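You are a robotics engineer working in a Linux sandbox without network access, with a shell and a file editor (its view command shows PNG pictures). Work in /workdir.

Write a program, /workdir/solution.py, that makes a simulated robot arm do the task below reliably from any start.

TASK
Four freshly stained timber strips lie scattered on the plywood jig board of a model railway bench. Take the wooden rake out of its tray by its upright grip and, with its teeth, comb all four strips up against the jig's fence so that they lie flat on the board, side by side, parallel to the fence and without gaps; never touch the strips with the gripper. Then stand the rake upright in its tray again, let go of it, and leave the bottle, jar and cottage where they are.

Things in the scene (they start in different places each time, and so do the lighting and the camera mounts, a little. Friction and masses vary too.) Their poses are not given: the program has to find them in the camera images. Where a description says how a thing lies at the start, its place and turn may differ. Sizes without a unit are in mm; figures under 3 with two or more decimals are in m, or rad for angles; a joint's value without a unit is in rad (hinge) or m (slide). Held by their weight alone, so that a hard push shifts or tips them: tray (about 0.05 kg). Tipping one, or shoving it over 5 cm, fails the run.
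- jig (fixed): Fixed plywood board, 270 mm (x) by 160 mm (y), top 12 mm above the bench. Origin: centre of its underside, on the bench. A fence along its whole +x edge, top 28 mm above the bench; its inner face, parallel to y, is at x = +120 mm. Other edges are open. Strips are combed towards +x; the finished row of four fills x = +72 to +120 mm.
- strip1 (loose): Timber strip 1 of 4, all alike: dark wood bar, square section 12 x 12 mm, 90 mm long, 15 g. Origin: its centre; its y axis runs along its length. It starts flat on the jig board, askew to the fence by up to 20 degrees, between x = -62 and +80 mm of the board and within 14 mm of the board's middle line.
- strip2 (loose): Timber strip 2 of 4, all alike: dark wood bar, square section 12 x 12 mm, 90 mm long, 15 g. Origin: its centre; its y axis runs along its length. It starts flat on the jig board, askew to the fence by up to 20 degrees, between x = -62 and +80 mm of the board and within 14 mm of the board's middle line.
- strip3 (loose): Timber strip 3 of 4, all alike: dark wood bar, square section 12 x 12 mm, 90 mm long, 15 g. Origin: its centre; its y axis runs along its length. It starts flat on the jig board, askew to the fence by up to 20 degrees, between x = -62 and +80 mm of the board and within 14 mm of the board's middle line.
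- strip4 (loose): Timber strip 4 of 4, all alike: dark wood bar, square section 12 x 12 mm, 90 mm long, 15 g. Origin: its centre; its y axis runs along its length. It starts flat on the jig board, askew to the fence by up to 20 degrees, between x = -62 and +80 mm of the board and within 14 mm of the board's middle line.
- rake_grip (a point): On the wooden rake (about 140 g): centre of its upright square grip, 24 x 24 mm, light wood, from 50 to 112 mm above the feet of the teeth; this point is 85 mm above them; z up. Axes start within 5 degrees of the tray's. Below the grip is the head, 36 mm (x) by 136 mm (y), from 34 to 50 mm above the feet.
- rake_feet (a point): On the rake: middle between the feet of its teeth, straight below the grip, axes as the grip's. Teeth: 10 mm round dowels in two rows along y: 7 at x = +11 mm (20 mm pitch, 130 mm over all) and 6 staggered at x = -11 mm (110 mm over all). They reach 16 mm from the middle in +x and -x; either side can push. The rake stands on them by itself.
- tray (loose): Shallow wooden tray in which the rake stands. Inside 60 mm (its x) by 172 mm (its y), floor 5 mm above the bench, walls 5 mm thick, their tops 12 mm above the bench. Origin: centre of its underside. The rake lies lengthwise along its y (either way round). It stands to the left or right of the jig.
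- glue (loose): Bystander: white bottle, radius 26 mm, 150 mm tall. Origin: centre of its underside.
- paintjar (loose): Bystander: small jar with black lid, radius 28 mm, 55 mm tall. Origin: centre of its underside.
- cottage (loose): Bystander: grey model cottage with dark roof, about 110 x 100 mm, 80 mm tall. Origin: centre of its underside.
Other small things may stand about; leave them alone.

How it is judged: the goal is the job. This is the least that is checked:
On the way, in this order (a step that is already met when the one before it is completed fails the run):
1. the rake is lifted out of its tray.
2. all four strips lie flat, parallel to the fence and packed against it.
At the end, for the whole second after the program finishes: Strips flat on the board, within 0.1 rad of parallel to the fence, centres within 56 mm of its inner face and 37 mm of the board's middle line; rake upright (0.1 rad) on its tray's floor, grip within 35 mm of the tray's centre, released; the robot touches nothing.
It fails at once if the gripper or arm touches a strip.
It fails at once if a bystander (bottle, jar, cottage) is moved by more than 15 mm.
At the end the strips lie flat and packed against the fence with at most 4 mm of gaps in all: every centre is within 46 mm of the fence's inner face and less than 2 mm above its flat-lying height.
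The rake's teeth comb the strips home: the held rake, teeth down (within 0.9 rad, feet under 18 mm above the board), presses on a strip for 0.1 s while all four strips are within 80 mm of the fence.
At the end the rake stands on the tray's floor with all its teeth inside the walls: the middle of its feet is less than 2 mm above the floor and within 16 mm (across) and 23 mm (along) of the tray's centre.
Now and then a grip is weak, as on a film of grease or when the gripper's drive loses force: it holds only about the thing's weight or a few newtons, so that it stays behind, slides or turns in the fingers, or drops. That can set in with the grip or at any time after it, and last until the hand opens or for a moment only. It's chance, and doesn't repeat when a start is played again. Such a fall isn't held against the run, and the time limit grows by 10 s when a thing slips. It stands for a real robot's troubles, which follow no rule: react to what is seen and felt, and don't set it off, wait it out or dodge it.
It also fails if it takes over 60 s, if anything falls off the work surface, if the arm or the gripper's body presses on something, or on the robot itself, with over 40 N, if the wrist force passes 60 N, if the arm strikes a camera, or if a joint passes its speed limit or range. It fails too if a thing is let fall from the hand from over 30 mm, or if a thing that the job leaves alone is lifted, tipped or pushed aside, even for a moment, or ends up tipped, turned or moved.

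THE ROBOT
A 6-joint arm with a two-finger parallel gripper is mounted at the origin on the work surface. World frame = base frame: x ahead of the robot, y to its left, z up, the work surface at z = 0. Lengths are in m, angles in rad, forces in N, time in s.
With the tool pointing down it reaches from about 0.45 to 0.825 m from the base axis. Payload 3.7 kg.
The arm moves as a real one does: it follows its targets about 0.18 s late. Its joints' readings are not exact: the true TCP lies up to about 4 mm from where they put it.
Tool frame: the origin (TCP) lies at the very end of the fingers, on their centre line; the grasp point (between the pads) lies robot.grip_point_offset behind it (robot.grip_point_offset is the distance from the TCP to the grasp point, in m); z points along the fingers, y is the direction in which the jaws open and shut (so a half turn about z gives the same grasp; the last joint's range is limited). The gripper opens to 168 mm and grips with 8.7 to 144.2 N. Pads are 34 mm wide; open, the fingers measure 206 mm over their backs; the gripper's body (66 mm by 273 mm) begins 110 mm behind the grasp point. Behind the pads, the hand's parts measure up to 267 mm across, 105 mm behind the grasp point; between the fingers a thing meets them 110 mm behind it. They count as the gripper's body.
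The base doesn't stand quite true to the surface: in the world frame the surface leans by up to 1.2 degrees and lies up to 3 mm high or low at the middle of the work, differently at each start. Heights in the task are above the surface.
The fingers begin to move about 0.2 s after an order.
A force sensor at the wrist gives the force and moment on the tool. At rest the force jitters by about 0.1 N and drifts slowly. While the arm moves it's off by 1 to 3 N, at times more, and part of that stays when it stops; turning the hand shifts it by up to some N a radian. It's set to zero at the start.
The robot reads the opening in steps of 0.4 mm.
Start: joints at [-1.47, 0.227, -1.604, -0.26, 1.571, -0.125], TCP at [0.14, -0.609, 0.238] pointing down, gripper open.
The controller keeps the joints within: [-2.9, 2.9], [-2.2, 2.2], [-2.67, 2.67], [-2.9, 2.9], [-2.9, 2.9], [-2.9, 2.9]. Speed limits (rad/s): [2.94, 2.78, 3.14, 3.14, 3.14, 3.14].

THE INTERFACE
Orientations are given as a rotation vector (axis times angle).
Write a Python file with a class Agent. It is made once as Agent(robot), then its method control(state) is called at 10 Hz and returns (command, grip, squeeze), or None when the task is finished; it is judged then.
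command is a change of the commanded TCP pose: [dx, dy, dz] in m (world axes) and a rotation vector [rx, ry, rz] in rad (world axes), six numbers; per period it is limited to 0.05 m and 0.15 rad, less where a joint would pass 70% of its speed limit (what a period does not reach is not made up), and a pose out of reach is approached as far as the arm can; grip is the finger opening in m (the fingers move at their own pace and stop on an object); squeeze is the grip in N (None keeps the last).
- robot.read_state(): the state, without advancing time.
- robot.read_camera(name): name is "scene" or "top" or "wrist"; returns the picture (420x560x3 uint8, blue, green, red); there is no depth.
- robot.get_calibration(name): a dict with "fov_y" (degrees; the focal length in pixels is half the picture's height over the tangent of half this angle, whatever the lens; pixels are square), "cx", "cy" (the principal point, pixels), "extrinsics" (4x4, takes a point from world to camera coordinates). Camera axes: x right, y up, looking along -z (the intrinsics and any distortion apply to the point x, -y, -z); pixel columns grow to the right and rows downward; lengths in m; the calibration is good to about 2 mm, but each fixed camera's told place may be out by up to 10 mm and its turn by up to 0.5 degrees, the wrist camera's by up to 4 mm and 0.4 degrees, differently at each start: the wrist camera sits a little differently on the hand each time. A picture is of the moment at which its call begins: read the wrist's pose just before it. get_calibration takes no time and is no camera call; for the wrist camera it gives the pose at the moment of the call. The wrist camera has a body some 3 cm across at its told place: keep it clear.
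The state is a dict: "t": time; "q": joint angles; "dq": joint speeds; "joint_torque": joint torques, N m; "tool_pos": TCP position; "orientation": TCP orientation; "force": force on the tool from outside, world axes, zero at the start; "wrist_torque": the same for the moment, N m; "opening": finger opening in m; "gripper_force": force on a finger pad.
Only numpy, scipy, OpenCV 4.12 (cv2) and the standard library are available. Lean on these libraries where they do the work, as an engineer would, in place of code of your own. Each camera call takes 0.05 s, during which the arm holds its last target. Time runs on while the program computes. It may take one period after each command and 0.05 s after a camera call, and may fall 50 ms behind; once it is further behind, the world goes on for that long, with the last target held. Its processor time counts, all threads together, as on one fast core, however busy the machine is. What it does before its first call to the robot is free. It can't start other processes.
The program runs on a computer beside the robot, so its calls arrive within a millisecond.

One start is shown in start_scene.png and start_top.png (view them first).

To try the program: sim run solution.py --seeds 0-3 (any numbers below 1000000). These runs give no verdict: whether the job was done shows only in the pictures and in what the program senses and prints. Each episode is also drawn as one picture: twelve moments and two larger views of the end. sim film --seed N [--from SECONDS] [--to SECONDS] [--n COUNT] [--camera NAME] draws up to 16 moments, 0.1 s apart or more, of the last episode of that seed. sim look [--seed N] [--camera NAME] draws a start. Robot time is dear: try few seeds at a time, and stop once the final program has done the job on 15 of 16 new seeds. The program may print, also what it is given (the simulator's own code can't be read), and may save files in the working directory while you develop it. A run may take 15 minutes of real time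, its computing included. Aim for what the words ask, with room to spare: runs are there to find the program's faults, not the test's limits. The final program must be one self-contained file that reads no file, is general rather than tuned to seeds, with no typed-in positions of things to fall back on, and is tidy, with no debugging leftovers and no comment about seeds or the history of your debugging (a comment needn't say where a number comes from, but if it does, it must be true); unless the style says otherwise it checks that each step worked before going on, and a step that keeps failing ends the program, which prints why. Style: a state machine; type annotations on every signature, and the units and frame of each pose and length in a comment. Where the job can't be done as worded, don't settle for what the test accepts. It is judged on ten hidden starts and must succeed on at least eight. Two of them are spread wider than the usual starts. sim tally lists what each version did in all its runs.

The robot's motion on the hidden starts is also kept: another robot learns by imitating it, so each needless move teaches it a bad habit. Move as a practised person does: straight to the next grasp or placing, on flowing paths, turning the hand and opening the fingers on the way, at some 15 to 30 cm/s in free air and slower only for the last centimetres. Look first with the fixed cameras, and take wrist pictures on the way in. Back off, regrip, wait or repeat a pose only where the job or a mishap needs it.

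View /workdir/start_scene.png

View /workdir/start_top.png

```bash
cd /workdir; ls -la; sim --help; sim run --help; sim look --help; sim film --help; nproc; python3 -V
```

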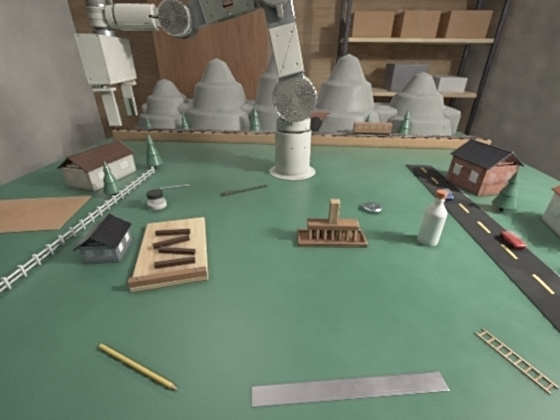

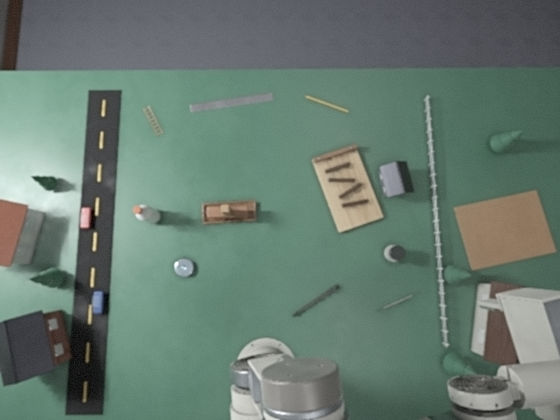

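```text
total 608
drwxr-xr-x  3 agent agent   4096 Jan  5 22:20 .
drwxr-xr-x 23 root  root    4096 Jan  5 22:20 ..
drwxr-xr-x  2 agent agent   4096 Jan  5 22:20 pics
-rw-r--r--  1 agent agent 310085 Jan  1  1970 start_scene.png
-rw-r--r--  1 agent agent 296521 Jan  1  1970 start_top.png
usage: sim [-h] {run,look,film,tally} ...

positional arguments:
  {run,look,film,tally}

options:
  -h, --help            show this help message and exit
usage: sim run [-h] [--seeds SEEDS] [--film] program

positional arguments:
  program

options:
  -h, --help     show this help message and exit
  --seeds SEEDS
  --film
usage: sim look [-h] [--seed SEED] [--camera CAMERA]

options:
  -h, --help       show this help message and exit
  --seed SEED
  --camera CAMERA
usage: sim film [-h] [--seed SEED] [--from START] [--to STOP] [--n N]
                [--camera CAMERA]

options:
  -h, --help       show this help message and exit
  --seed SEED
  --from START
  --to STOP
  --n N
  --camera CAMERA
4
Python 3.13.15
```

```bash
cd /workdir; mkdir -p dev; cat > dev/grab.py <<'E'
import numpy as np, cv2, pickle, time,os
class Agent:
    def __init__(s, robot):
        s.r=robot
        d={}
        for n in ("scene","top","wrist"):
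            d[n]=(robot.read_camera(n), robot.get_calibration(n))
        d['state']=robot.read_state()
        k=len([f for f in os.listdir('/workdir/dev') if f.endswith('.pkl')])
        key=int(abs(d['top'][1]['extrinsics'][0][3])*1e7)
        pickle.dump(d,open(f'/workdir/dev/s_{key}.pkl','wb'))
        np.set_printoptions(precision=4,suppress=True)
        print(key,robot.grip_point_offset,[a for a in dir(robot) if a[0]!='_'])
        for n in ("scene","top","wrist"): print(n,{k:v for k,v in d[n][1].items() if k!='extrinsics'},np.linalg.inv(d[n][1]['extrinsics']))
        print(d['state'])
    def control(s,st): return None
E
sim run dev/grab.py --seeds 0-7; ls dev pics; sim look --seed 0 --camera wrist
```

```text
seed 0: ran (1.45 s)
  peaks (forces smoothed over 0.04 s; joint_speed as a share of its limit): {'wrist_N': 0.03, 'joint_speed': 0.0}
  printed:
    220830 0.0115 ['IKError', 'get_calibration', 'grip_point_offset', 'read_camera', 'read_state']
    scene {'fov_y': 72.20601729982974, 'cx': 280.811963005062, 'cy': 211.17911723574187} [[-0.0869 -0.5327  0.8419  1.1506]
     [ 0.996  -0.0639  0.0624  0.0336]
     [ 0.0206  0.8439  0.5361  0.4887]
     [ 0.      0.      0.      1.    ]]
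    top {'fov_y': 61.493244249631594, 'cx': 272.6490060656058, 'cy': 213.5103122469538} [[-0.0101  0.9829 -0.1837  0.3139]
     [-0.9999 -0.0117 -0.0076 -0.0369]
     [-0.0097  0.1836  0.983   1.2071]
     [ 0.      0.      0.      1.    ]]
    wrist {'fov_y': 59.24782377079205, 'cx': 276.9378671291175, 'cy': 206.9585844493865} [[-0.9746  0.2167  0.0569  0.136 ]
     [-0.224  -0.9427 -0.2472 -0.6981]
     [ 0.0001 -0.2537  0.9673  0.4573]
     [ 0.      0.      0.      1.    ]]
    {'t': 0.15, 'q': array([-1.4701,  0.2272, -1.6042, -0.2595,  1.5708, -0.1251]), 'dq': array([-0.0007, -0.0003, -0.0002, -0.0004, -0.0004, -0.    ]), 'joint_torque': array([ -0.1563, -44.4696,  37.1444,  -8.8272,   0.014 ,   0.0219]), 'tool_pos': array([ 0.1399, -0.6089,  0.238 ]), 'orientation': array([-2.4569,  1.9565,  0.0012]), 'force': array([-0.0001,  0.0673, -0.0454]), 'wrist_torque': array([-0.001 ,  0.0055, -0.0071]), 'gripper_force': 0.0, 'opening': 0.167926}
seed 1: ran (1.45 s)
  peaks (forces smoothed over 0.04 s; joint_speed as a share of its limit): {'wrist_N': 0.03, 'joint_speed': 0.0}
  printed:
    15209 0.0115 ['IKError', 'get_calibration', 'grip_point_offset', 'read_camera', 'read_state']
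    scene {'fov_y': 72.20601729982974, 'cx': 280.811963005062, 'cy': 211.17911723574187} [[-0.0416 -0.4903  0.8706  1.1626]
     [ 0.9991 -0.0275  0.0323  0.017 ]
     [ 0.0081  0.8711  0.491   0.4342]
     [ 0.      0.      0.      1.    ]]
    top {'fov_y': 61.493244249631594, 'cx': 272.6490060656058, 'cy': 213.5103122469538} [[-0.0201  0.9843 -0.1753  0.3104]
     [-0.9998 -0.0206 -0.001  -0.0104]
     [-0.0046  0.1752  0.9845  1.2264]
     [ 0.      0.      0.      1.    ]]
    wrist {'fov_y': 59.24782377079205, 'cx': 276.9378671291175, 'cy': 206.9585844493865} [[-0.9746  0.2167  0.057   0.136 ]
     [-0.224  -0.9425 -0.2479 -0.698 ]
     [-0.     -0.2544  0.9671  0.4569]
     [ 0.      0.      0.      1.    ]]
    {'t': 0.15, 'q': array([-1.4701,  0.2272, -1.605 , -0.2595,  1.5708, -0.1251]), 'dq': array([-0.0002,  0.    ,  0.0006, -0.0009, -0.0004,  0.0005]), 'joint_torque': array([  0.7771, -44.8356,  33.6673,  -8.777 ,   0.066 ,  -0.0222]), 'tool_pos': array([ 0.1399, -0.6087,  0.2376]), 'orientation': array([-2.4565,  1.9562,  0.002 ]), 'force': array([ 0.0569, -0.0047, -0.014 ]), 'wrist_torque': array([-0.0014, -0.0041,  0.01  ]), 'gripper_force': 0.0, 'opening': 0.167926}
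seed 2: ran (1.45 s)
  peaks (forces smoothed over 0.04 s; joint_speed as a share of its limit): {'wrist_N': 0.03, 'joint_speed': 0.0}
  printed:
    337648 0.0115 ['IKError', 'get_calibration', 'grip_point_offset', 'read_camera', 'read_state']
    scene {'fov_y': 72.20601729982974, 'cx': 280.811963005062, 'cy': 211.17911723574187} [[-0.1026 -0.5257  0.8445  1.1662]
     [ 0.9947 -0.0505  0.0895  0.0433]
     [-0.0044  0.8492  0.5281  0.4692]
     [ 0.      0.      0.      1.    ]]
    top {'fov_y': 61.493244249631594, 'cx': 272.6490060656058, 'cy': 213.5103122469538} [[ 0.0112  0.9813 -0.1923  0.3006]
     [-0.9999  0.0135  0.0107 -0.0143]
     [ 0.0131  0.1922  0.9813  1.2332]
     [ 0.      0.      0.      1.    ]]
    wrist {'fov_y': 59.24782377079205, 'cx': 276.9378671291175, 'cy': 206.9585844493865} [[-0.9746  0.2167  0.0569  0.136 ]
     [-0.224  -0.9427 -0.2472 -0.6981]
     [ 0.0001 -0.2537  0.9673  0.4573]
     [ 0.      0.      0.      1.    ]]
    {'t': 0.15, 'q': array([-1.4701,  0.2272, -1.6042, -0.2595,  1.5708, -0.1251]), 'dq': array([ 0.002 ,  0.0001, -0.001 ,  0.0019,  0.0005,  0.0006]), 'joint_torque': array([ -0.3979, -44.3473,  37.1329,  -8.8329,  -0.0074,   0.0001]), 'tool_pos': array([ 0.1399, -0.6089,  0.238 ]), 'orientation': array([-2.4569,  1.9565,  0.0012]), 'force': array([-0.076 , -0.0202, -0.0306]), 'wrist_torque': array([-0.0051, -0.0135,  0.007 ]), 'gripper_force': 0.0, 'opening': 0.167926}
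seed 3: ran (1.45 s)
  peaks (forces smoothed over 0.04 s; joint_speed as a share of its limit): {'wrist_N': 0.03, 'joint_speed': 0.0}
  printed:
    151391 0.0115 ['IKError', 'get_calibration', 'grip_point_offset', 'read_camera', 'read_state']
    scene {'fov_y': 72.20601729982974, 'cx': 280.811963005062, 'cy': 211.17911723574187} [[-0.0838 -0.5446  0.8345  1.1596]
     [ 0.9965 -0.0425  0.0723  0.0311]
     [-0.0039  0.8376  0.5462  0.4799]
     [ 0.      0.      0.      1.    ]]
    top {'fov_y': 61.493244249631594, 'cx': 272.6490060656058, 'cy': 213.5103122469538} [[ 0.0234  0.9838 -0.1776  0.2941]
     [-0.9997  0.0213 -0.0136 -0.02  ]
     [-0.0096  0.1778  0.984   1.2257]
     [ 0.      0.      0.      1.    ]]
    wrist {'fov_y': 59.24782377079205, 'cx': 276.9378671291175, 'cy': 206.9585844493865} [[-0.9746  0.2167  0.057   0.136 ]
     [-0.2241 -0.9425 -0.2479 -0.698 ]
     [-0.     -0.2544  0.9671  0.4569]
     [ 0.      0.      0.      1.    ]]
    {'t': 0.15, 'q': array([-1.4701,  0.2272, -1.605 , -0.2595,  1.5708, -0.1251]), 'dq': array([-0.0004, -0.0006, -0.001 , -0.0005,  0.0002,  0.0007]), 'joint_torque': array([ -0.909 , -44.7029,  33.6981,  -8.7927,  -0.0828,   0.0027]), 'tool_pos': array([ 0.1399, -0.6086,  0.2376]), 'orientation': array([-2.4565,  1.9562,  0.002 ]), 'force': array([ 0.0251, -0.0383, -0.0996]), 'wrist_torque': array([-0.0014, -0.0004, -0.0101]), 'gripper_force': 0.0, 'opening': 0.167926}
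seed 4: ran (1.45 s)
  peaks (forces smoothed over 0.04 s; joint_speed as a share of its limit): {'wrist_N': 0.04, 'joint_speed': 0.0}
  printed:
    78733 0.0115 ['IKError', 'get_calibration', 'grip_point_offset', 'read_camera', 'read_state']
    scene {'fov_y': 72.20601729982974, 'cx': 280.811963005062, 'cy': 211.17911723574187} [[-0.0757 -0.4869  0.8702  1.1707]
     [ 0.997  -0.0258  0.0723  0.0593]
     [-0.0128  0.8731  0.4874  0.4676]
     [ 0.      0.      0.      1.    ]]
    top {'fov_y': 61.493244249631594, 'cx': 272.6490060656058, 'cy': 213.5103122469538} [[ 0.0102  0.983  -0.1832  0.3079]
     [-0.9999  0.0077 -0.0144 -0.0203]
     [-0.0127  0.1833  0.983   1.2279]
     [ 0.      0.      0.      1.    ]]
    wrist {'fov_y': 59.24782377079205, 'cx': 276.9378671291175, 'cy': 206.9585844493865} [[-0.9746  0.2167  0.057   0.136 ]
     [-0.224  -0.9425 -0.2479 -0.698 ]
     [-0.     -0.2544  0.9671  0.4569]
     [ 0.      0.      0.      1.    ]]
    {'t': 0.15, 'q': array([-1.4701,  0.2272, -1.605 , -0.2595,  1.5708, -0.1251]), 'dq': array([-0.0002, -0.0004,  0.0006, -0.0004,  0.0008, -0.0001]), 'joint_torque': array([  0.5745, -44.9088,  33.6165,  -8.7729,   0.0067,  -0.0283]), 'tool_pos': array([ 0.1399, -0.6086,  0.2376]), 'orientation': array([-2.4565,  1.9562,  0.0021]), 'force': array([ 0.0916, -0.0422,  0.1121]), 'wrist_torque': array([-0.0041, -0.0021,  0.0046]), 'gripper_force': 0.0, 'opening': 0.167926}
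seed 5: ran (1.45 s)
  peaks (forces smoothed over 0.04 s; joint_speed as a share of its limit): {'wrist_N': 0.03, 'joint_speed': 0.0}
  printed:
    159073 0.0115 ['IKError', 'get_calibration', 'grip_point_offset', 'read_camera', 'read_state']
    scene {'fov_y': 72.20601729982974, 'cx': 280.811963005062, 'cy': 211.17911723574187} [[-0.091  -0.5148  0.8525  1.1589]
     [ 0.9953 -0.0754  0.0608  0.0205]
     [ 0.033   0.854   0.5192  0.471 ]
     [ 0.      0.      0.      1.    ]]
    top {'fov_y': 61.493244249631594, 'cx': 272.6490060656058, 'cy': 213.5103122469538} [[-0.0186  0.9835 -0.1797  0.3044]
     [-0.9998 -0.0185  0.0025 -0.0226]
     [-0.0009  0.1798  0.9837  1.2115]
     [ 0.      0.      0.      1.    ]]
    wrist {'fov_y': 59.24782377079205, 'cx': 276.9378671291175, 'cy': 206.9585844493865} [[-0.9746  0.2167  0.0569  0.136 ]
     [-0.224  -0.9427 -0.2472 -0.6981]
     [ 0.0001 -0.2537  0.9673  0.4573]
     [ 0.      0.      0.      1.    ]]
    {'t': 0.15, 'q': array([-1.4701,  0.2272, -1.6042, -0.2595,  1.5708, -0.1251]), 'dq': array([ 0.0003, -0.0007,  0.0002, -0.0016,  0.0001,  0.0006]), 'joint_torque': array([ -0.2813, -44.2227,  37.2222,  -8.8303,   0.0351,  -0.0189]), 'tool_pos': array([ 0.1399, -0.6089,  0.238 ]), 'orientation': array([-2.4569,  1.9565,  0.0012]), 'force': array([-0.1154, -0.1606,  0.0684]), 'wrist_torque': array([-0.0056, -0.0071, -0.0024]), 'gripper_force': 0.0, 'opening': 0.167926}
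seed 6: ran (1.45 s)
  peaks (forces smoothed over 0.04 s; joint_speed as a share of its limit): {'wrist_N': 0.03, 'joint_speed': 0.0}
  printed:
    349269 0.0115 ['IKError', 'get_calibration', 'grip_point_offset', 'read_camera', 'read_state']
    scene {'fov_y': 72.20601729982974, 'cx': 280.811963005062, 'cy': 211.17911723574187} [[-0.063  -0.517   0.8537  1.1601]
     [ 0.998  -0.0403  0.0493  0.0332]
     [ 0.009   0.855   0.5185  0.4716]
     [ 0.      0.      0.      1.    ]]
    top {'fov_y': 61.493244249631594, 'cx': 272.6490060656058, 'cy': 213.5103122469538} [[ 0.012   0.9877 -0.1556  0.3465]
     [-0.9999  0.0118 -0.002  -0.031 ]
     [-0.0002  0.1556  0.9878  1.2223]
     [ 0.      0.      0.      1.    ]]
    wrist {'fov_y': 59.24782377079205, 'cx': 276.9378671291175, 'cy': 206.9585844493865} [[-0.9746  0.2167  0.057   0.136 ]
     [-0.224  -0.9425 -0.2479 -0.698 ]
     [-0.     -0.2544  0.9671  0.4569]
     [ 0.      0.      0.      1.    ]]
    {'t': 0.15, 'q': array([-1.4701,  0.2272, -1.605 , -0.2595,  1.5708, -0.1251]), 'dq': array([ 0.0005, -0.001 ,  0.0005, -0.0007,  0.0001,  0.0015]), 'joint_torque': array([  0.5713, -44.7011,  33.7093,  -8.8208,   0.0142,  -0.0477]), 'tool_pos': array([ 0.1399, -0.6087,  0.2376]), 'orientation': array([-2.4565,  1.9562,  0.002 ]), 'force': array([ 0.0771,  0.0017, -0.0992]), 'wrist_torque': array([-0.0024, -0.0023,  0.0024]), 'gripper_force': 0.0, 'opening': 0.167926}
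seed 7: ran (1.45 s)
  peaks (forces smoothed over 0.04 s; joint_speed as a share of its limit): {'wrist_N': 0.05, 'joint_speed': 0.0}
  printed:
    174053 0.0115 ['IKError', 'get_calibration', 'grip_point_offset', 'read_camera', 'read_state']
    scene {'fov_y': 72.20601729982974, 'cx': 280.811963005062, 'cy': 211.17911723574187} [[-0.0643 -0.5161  0.8541  1.1375]
     [ 0.9979 -0.0278  0.0583  0.0195]
     [-0.0063  0.8561  0.5168  0.4532]
     [ 0.      0.      0.      1.    ]]
    top {'fov_y': 61.493244249631594, 'cx': 272.6490060656058, 'cy': 213.5103122469538} [[ 0.0305  0.9772 -0.2101  0.2769]
     [-0.9992  0.024  -0.0334 -0.0423]
     [-0.0276  0.2109  0.9771  1.2058]
     [ 0.      0.      0.      1.    ]]
    wrist {'fov_y': 59.24782377079205, 'cx': 276.9378671291175, 'cy': 206.9585844493865} [[-0.9746  0.2167  0.0569  0.136 ]
     [-0.2241 -0.9427 -0.2472 -0.6981]
     [ 0.0001 -0.2537  0.9673  0.4573]
     [ 0.      0.      0.      1.    ]]
    {'t': 0.15, 'q': array([-1.4701,  0.2272, -1.6042, -0.2595,  1.5708, -0.1251]), 'dq': array([-0.0004,  0.0017, -0.0005, -0.0007, -0.0004, -0.0001]), 'joint_torque': array([ -0.6891, -44.2457,  37.2043,  -8.8144,  -0.071 ,   0.0374]), 'tool_pos': array([ 0.1399, -0.6089,  0.238 ]), 'orientation': array([-2.4569,  1.9565,  0.0012]), 'force': array([-0.0416, -0.089 , -0.1721]), 'wrist_torque': array([-0.0073,  0.0029,  0.0057]), 'gripper_force': 0.0, 'opening': 0.167926}
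8 run
dev:
grab.py
s_151391.pkl
s_15209.pkl
s_159073.pkl
s_174053.pkl
s_220830.pkl
s_337648.pkl
s_349269.pkl
s_78733.pkl

pics:
picture: /workdir/pics/look_1.png
```

```bash
cd /workdir; cat > dev/mont.py <<'E'
import pickle,cv2,numpy as np
keys=[220830,15209,337648,151391,78733,159073,349269,174053]
D=[pickle.load(open(f'dev/s_{k}.pkl','rb')) for k in keys]
T=[cv2.resize(d['top'][0][90:330,110:450],None,fx=2,fy=2,interpolation=cv2.INTER_CUBIC) for d in D]
cv2.imwrite('dev/a.png',np.vstack([np.hstack(T[i:i+2]) for i in range(0,8,2)]))
T=[cv2.resize(d['scene'][0][150:330,60:500],None,fx=2,fy=2,interpolation=cv2.INTER_CUBIC) for d in D]
cv2.imwrite('dev/b.png',np.vstack([np.hstack(T[i:i+2]) for i in range(0,8,2)]))
E
python3 dev/mont.py
```

View /workdir/dev/a.png

View /workdir/dev/b.png

View /workdir/pics/look_1.png

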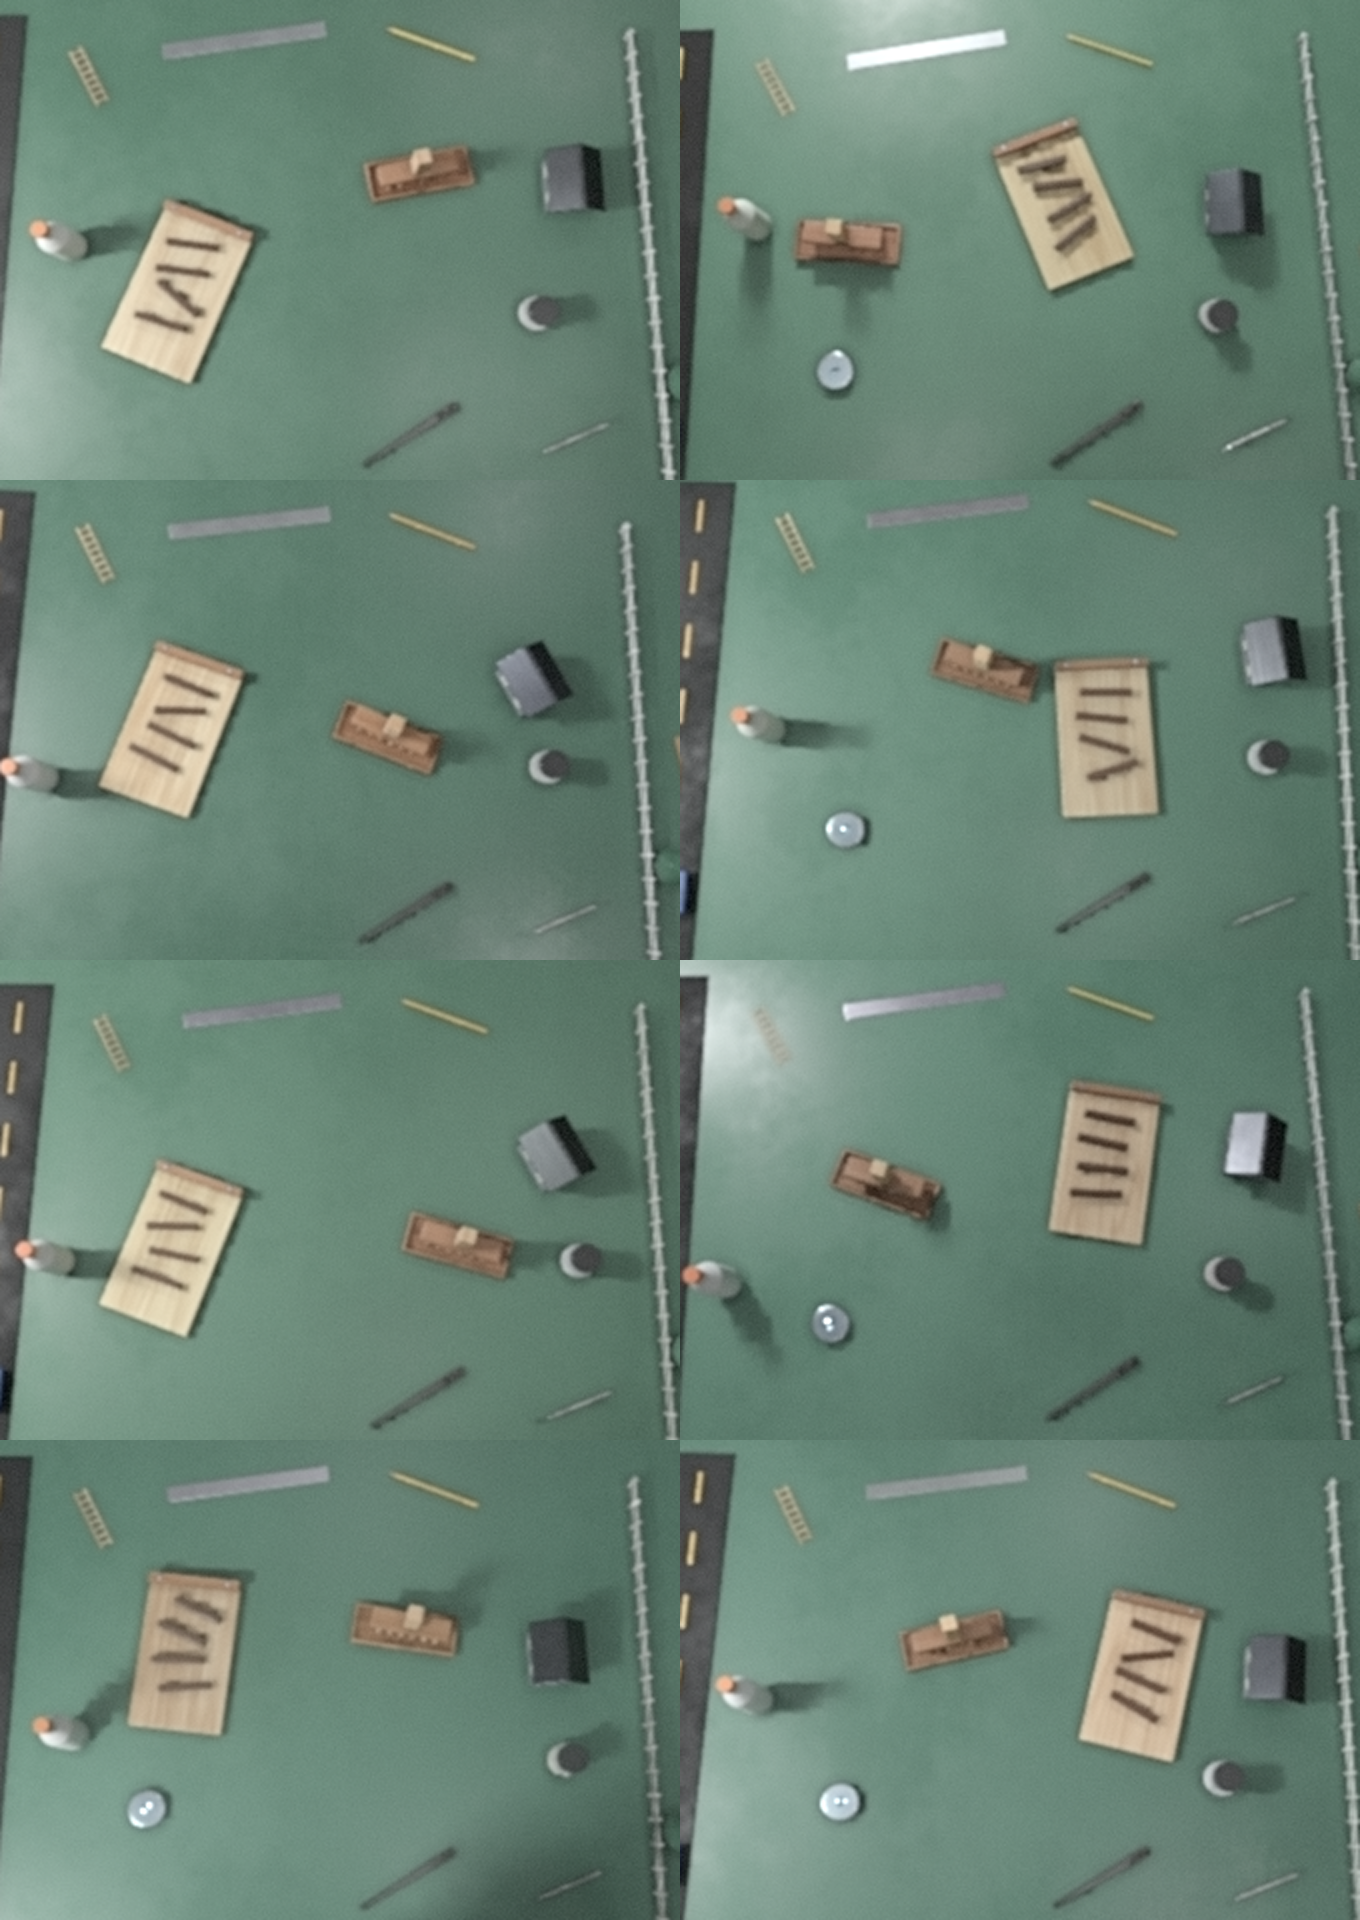

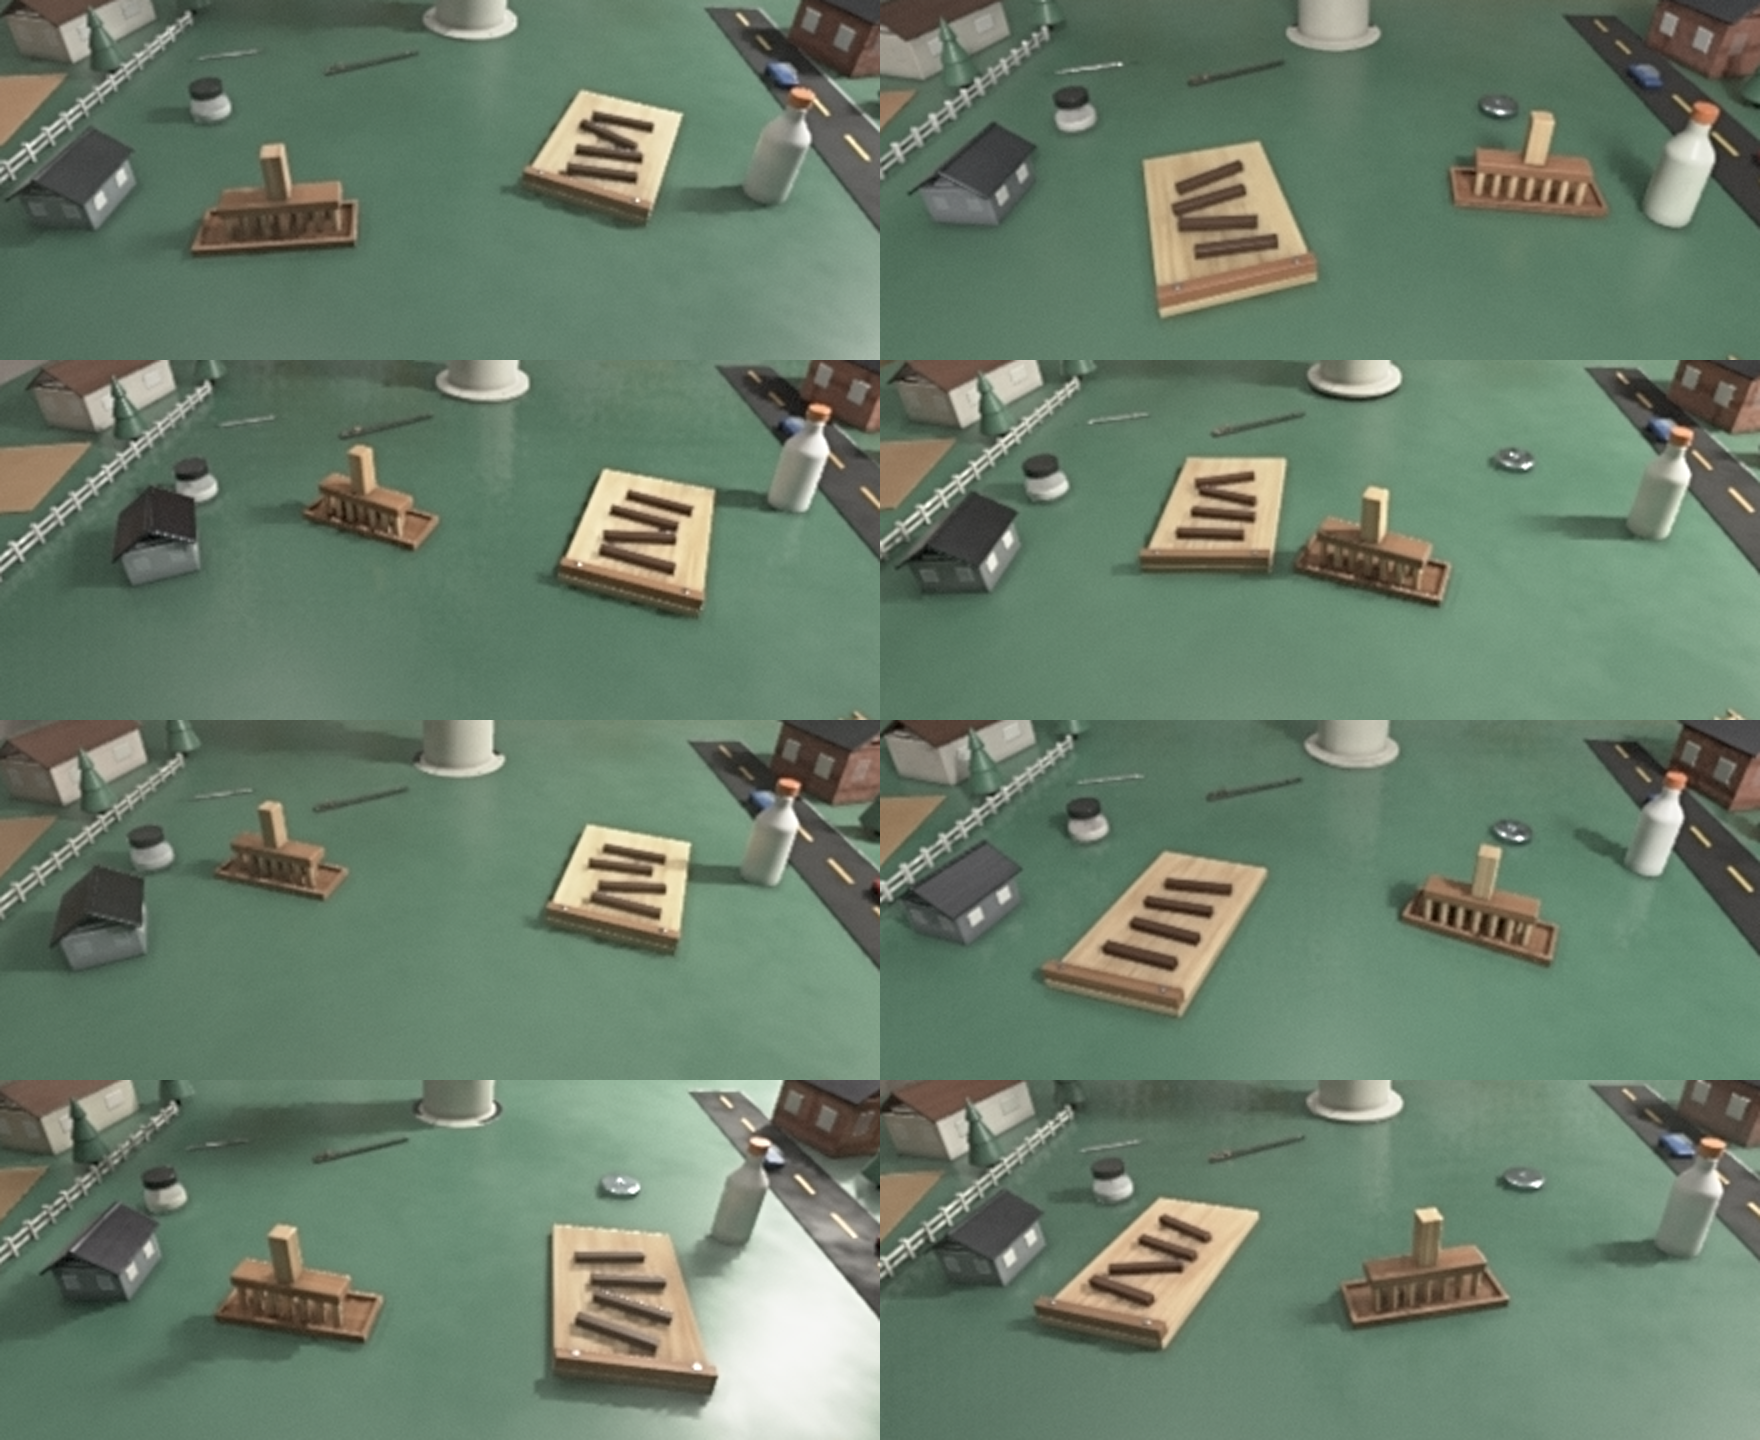

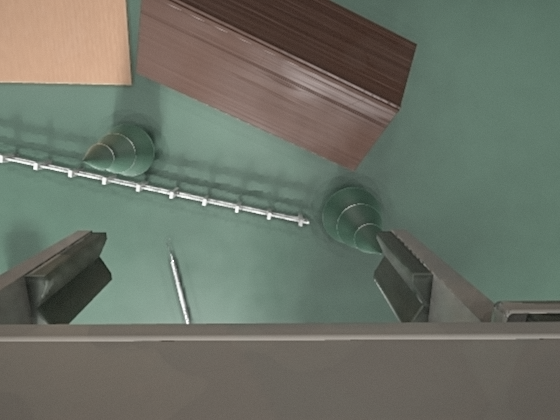

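```bash
cd /workdir; cat > dev/coarse.py <<'E'
import numpy as np, cv2
def KP(cal):
    f=210/np.tan(np.radians(cal['fov_y'])/2)
    K=np.array([[f,0,cal['cx']],[0,f,cal['cy']],[0,0,1]])
    return K@(np.diag([1,-1,-1.])@np.array(cal['extrinsics'])[:3])
C=0.004
def ortho(img,cal):
    G=np.array([[C,0,0.2],[0,C,-0.66],[0,0,0.012],[0,0,1]])
    return cv2.warpPerspective(img,KP(cal)@G,(200,330),flags=cv2.INTER_LINEAR|cv2.WARP_INVERSE_MAP),G
def find(m,size):
    best=(-9,)
    g=(np.arange(91)-45)*C; X,Y=np.meshgrid(g,g)
    for a in np.radians(np.arange(-90,90,4)):
        u=np.abs(X*np.cos(a)+Y*np.sin(a))-size[0]/2; v=np.abs(-X*np.sin(a)+Y*np.cos(a))-size[1]/2
        d=np.maximum(u,v); i=(d<0); o=(d>=0)&(d<0.016)
        r=cv2.filter2D(m,-1,((i*1.-o)/i.sum()).astype(np.float32))
        _,s,_,l=cv2.minMaxLoc(r)
        if s>best[0]: best=(s,l,a)
    return best
def locate(img,cal):
    o,G=ortho(img,cal); b,g,r=cv2.split(o.astype(np.float32))
    m=((r>g)&(r-b>0.14*r+3)).astype(np.float32); m0=m.copy()
    j=find(m,(.27,.16))
    cv2.fillConvexPoly(m,cv2.boxPoints((j[1],(.28/C,.17/C),np.degrees(j[2]))).astype(np.int32),0)
    t=find(m,(.07,.182))
    return [(s,(G@[*l,1])[:2],a) for s,l,a in (j,t)],o,m0
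if __name__=='__main__':
    import pickle,time
    out=[]
    for k in [220830,15209,337648,151391,78733,159073,349269,174053]:
        d=pickle.load(open(f'dev/s_{k}.pkl','rb')); t=time.process_time()
        r,o,m=locate(*d['top']); print(r,time.process_time()-t)
        out.append(np.vstack([o,cv2.cvtColor((m*255).astype(np.uint8),8)]))
    cv2.imwrite('dev/a.png',np.hstack(out))
E
python3 dev/coarse.py
(sed '/^if __name__/,$d' dev/coarse.py; cat <<'E'
import pickle
from scipy.spatial.transform import Rotation as Ro
def down(y): return Ro.from_euler('z',y)*Ro.from_euler('x',np.pi)
class Agent:
    def __init__(s,r):
        s.r=r; cal=r.get_calibration('top'); s.key=int(abs(cal['extrinsics'][0][3])*1e7)
        (s.j,s.t),_,_=locate(r.read_camera('top'),cal); s.log=[]
        st=r.read_state(); s.p=st['tool_pos'].copy(); s.R=Ro.from_rotvec(st['orientation']); s.g=s.run()
    def go(s,p,R,n,grip):
        pol=lambda p:np.array([np.hypot(p[0],p[1]),np.arctan2(p[1],p[0]),p[2]])
        a,b=pol(s.p),pol(p); w=(R*s.R.inv()).as_rotvec(); u0=0; s.R=R
        for i in range(1,n+1):
            u=(1-np.cos(np.pi*i/n))/2; c=a+(b-a)*u; q=np.array([c[0]*np.cos(c[1]),c[0]*np.sin(c[1]),c[2]])
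            d=np.r_[q-s.p,w*(u-u0)]; s.p=q; u0=u
            yield d,grip,60
    def run(s):
        R=down(s.t[2]-np.pi/2)
        yield from s.go([*s.t[1],.19],R,25,.07)
        yield from s.go([*s.t[1],.135],R,5,.07)
        yield from s.go([*s.t[1],.075],R,6,.07)
        yield from s.go([*s.t[1],.075],R,3,.07)
        yield from s.go([*s.t[1],.075],R,7,.0)
        yield from s.go([*s.t[1],.11],R,5,.0)
        a=s.j[2]; p=s.j[1]-.115*np.array([np.cos(a),np.sin(a)]); R=down(a-np.pi/2)
        yield from s.go([*p,.11],R,16,.0)
        yield from s.go([*p,.11],R,4,.0)
    def control(s,st):
        st2=s.r.read_state(); cal=s.r.get_calibration('wrist'); s.log.append((st2,cal,s.r.read_camera('wrist'),s.p.copy()))
        c=next(s.g,None)
        if c is None: pickle.dump((s.j,s.t,s.log),open(f'/workdir/dev/w_{s.key}.pkl','wb'))
        return c
E
) > dev/exp1.py
```

View /workdir/dev/a.png

```text
[(0.9673953056335449, array([0.472, 0.22 ]), np.float64(-0.3839724354387525)), (0.9136420488357544, array([ 0.668, -0.192]), np.float64(0.17453292519943295))] 0.49319312800000004
[(0.9518340229988098, array([ 0.608, -0.108]), np.float64(0.3839724354387525)), (0.9322459101676941, array([0.544, 0.268]), np.float64(-0.10471975511965978))] 0.471112949
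[(0.9277510046958923, array([0.54, 0.24]), np.float64(-0.3141592653589793)), (0.8858218193054199, array([ 0.524, -0.136]), np.float64(-0.3839724354387525))] 0.44413101600000005
[(0.9515711665153503, array([ 0.504, -0.18 ]), np.float64(0.03490658503988659)), (0.9360100030899048, array([0.616, 0.036]), np.float64(-0.3141592653589793))] 0.4998370969999999
[(0.9477584362030029, array([0.468, 0.26 ]), np.float64(-0.3141592653589793)), (0.930261492729187, array([ 0.472, -0.232]), np.float64(-0.24434609527920614))] 0.44422140100000007
[(0.9600443840026855, array([ 0.604, -0.204]), np.float64(-0.17453292519943295)), (0.9247176647186279, array([0.568, 0.184]), np.float64(-0.3839724354387525))] 0.498828391
[(0.9585339426994324, array([0.6  , 0.216]), np.float64(-0.10471975511965978)), (0.9023779630661011, array([ 0.644, -0.168]), np.float64(-0.17453292519943295))] 0.5324363830000003
[(0.9509044289588928, array([ 0.568, -0.24 ]), np.float64(-0.24434609527920614)), (0.9402241110801697, array([0.616, 0.092]), np.float64(0.24434609527920614))] 0.4473674240000003
```

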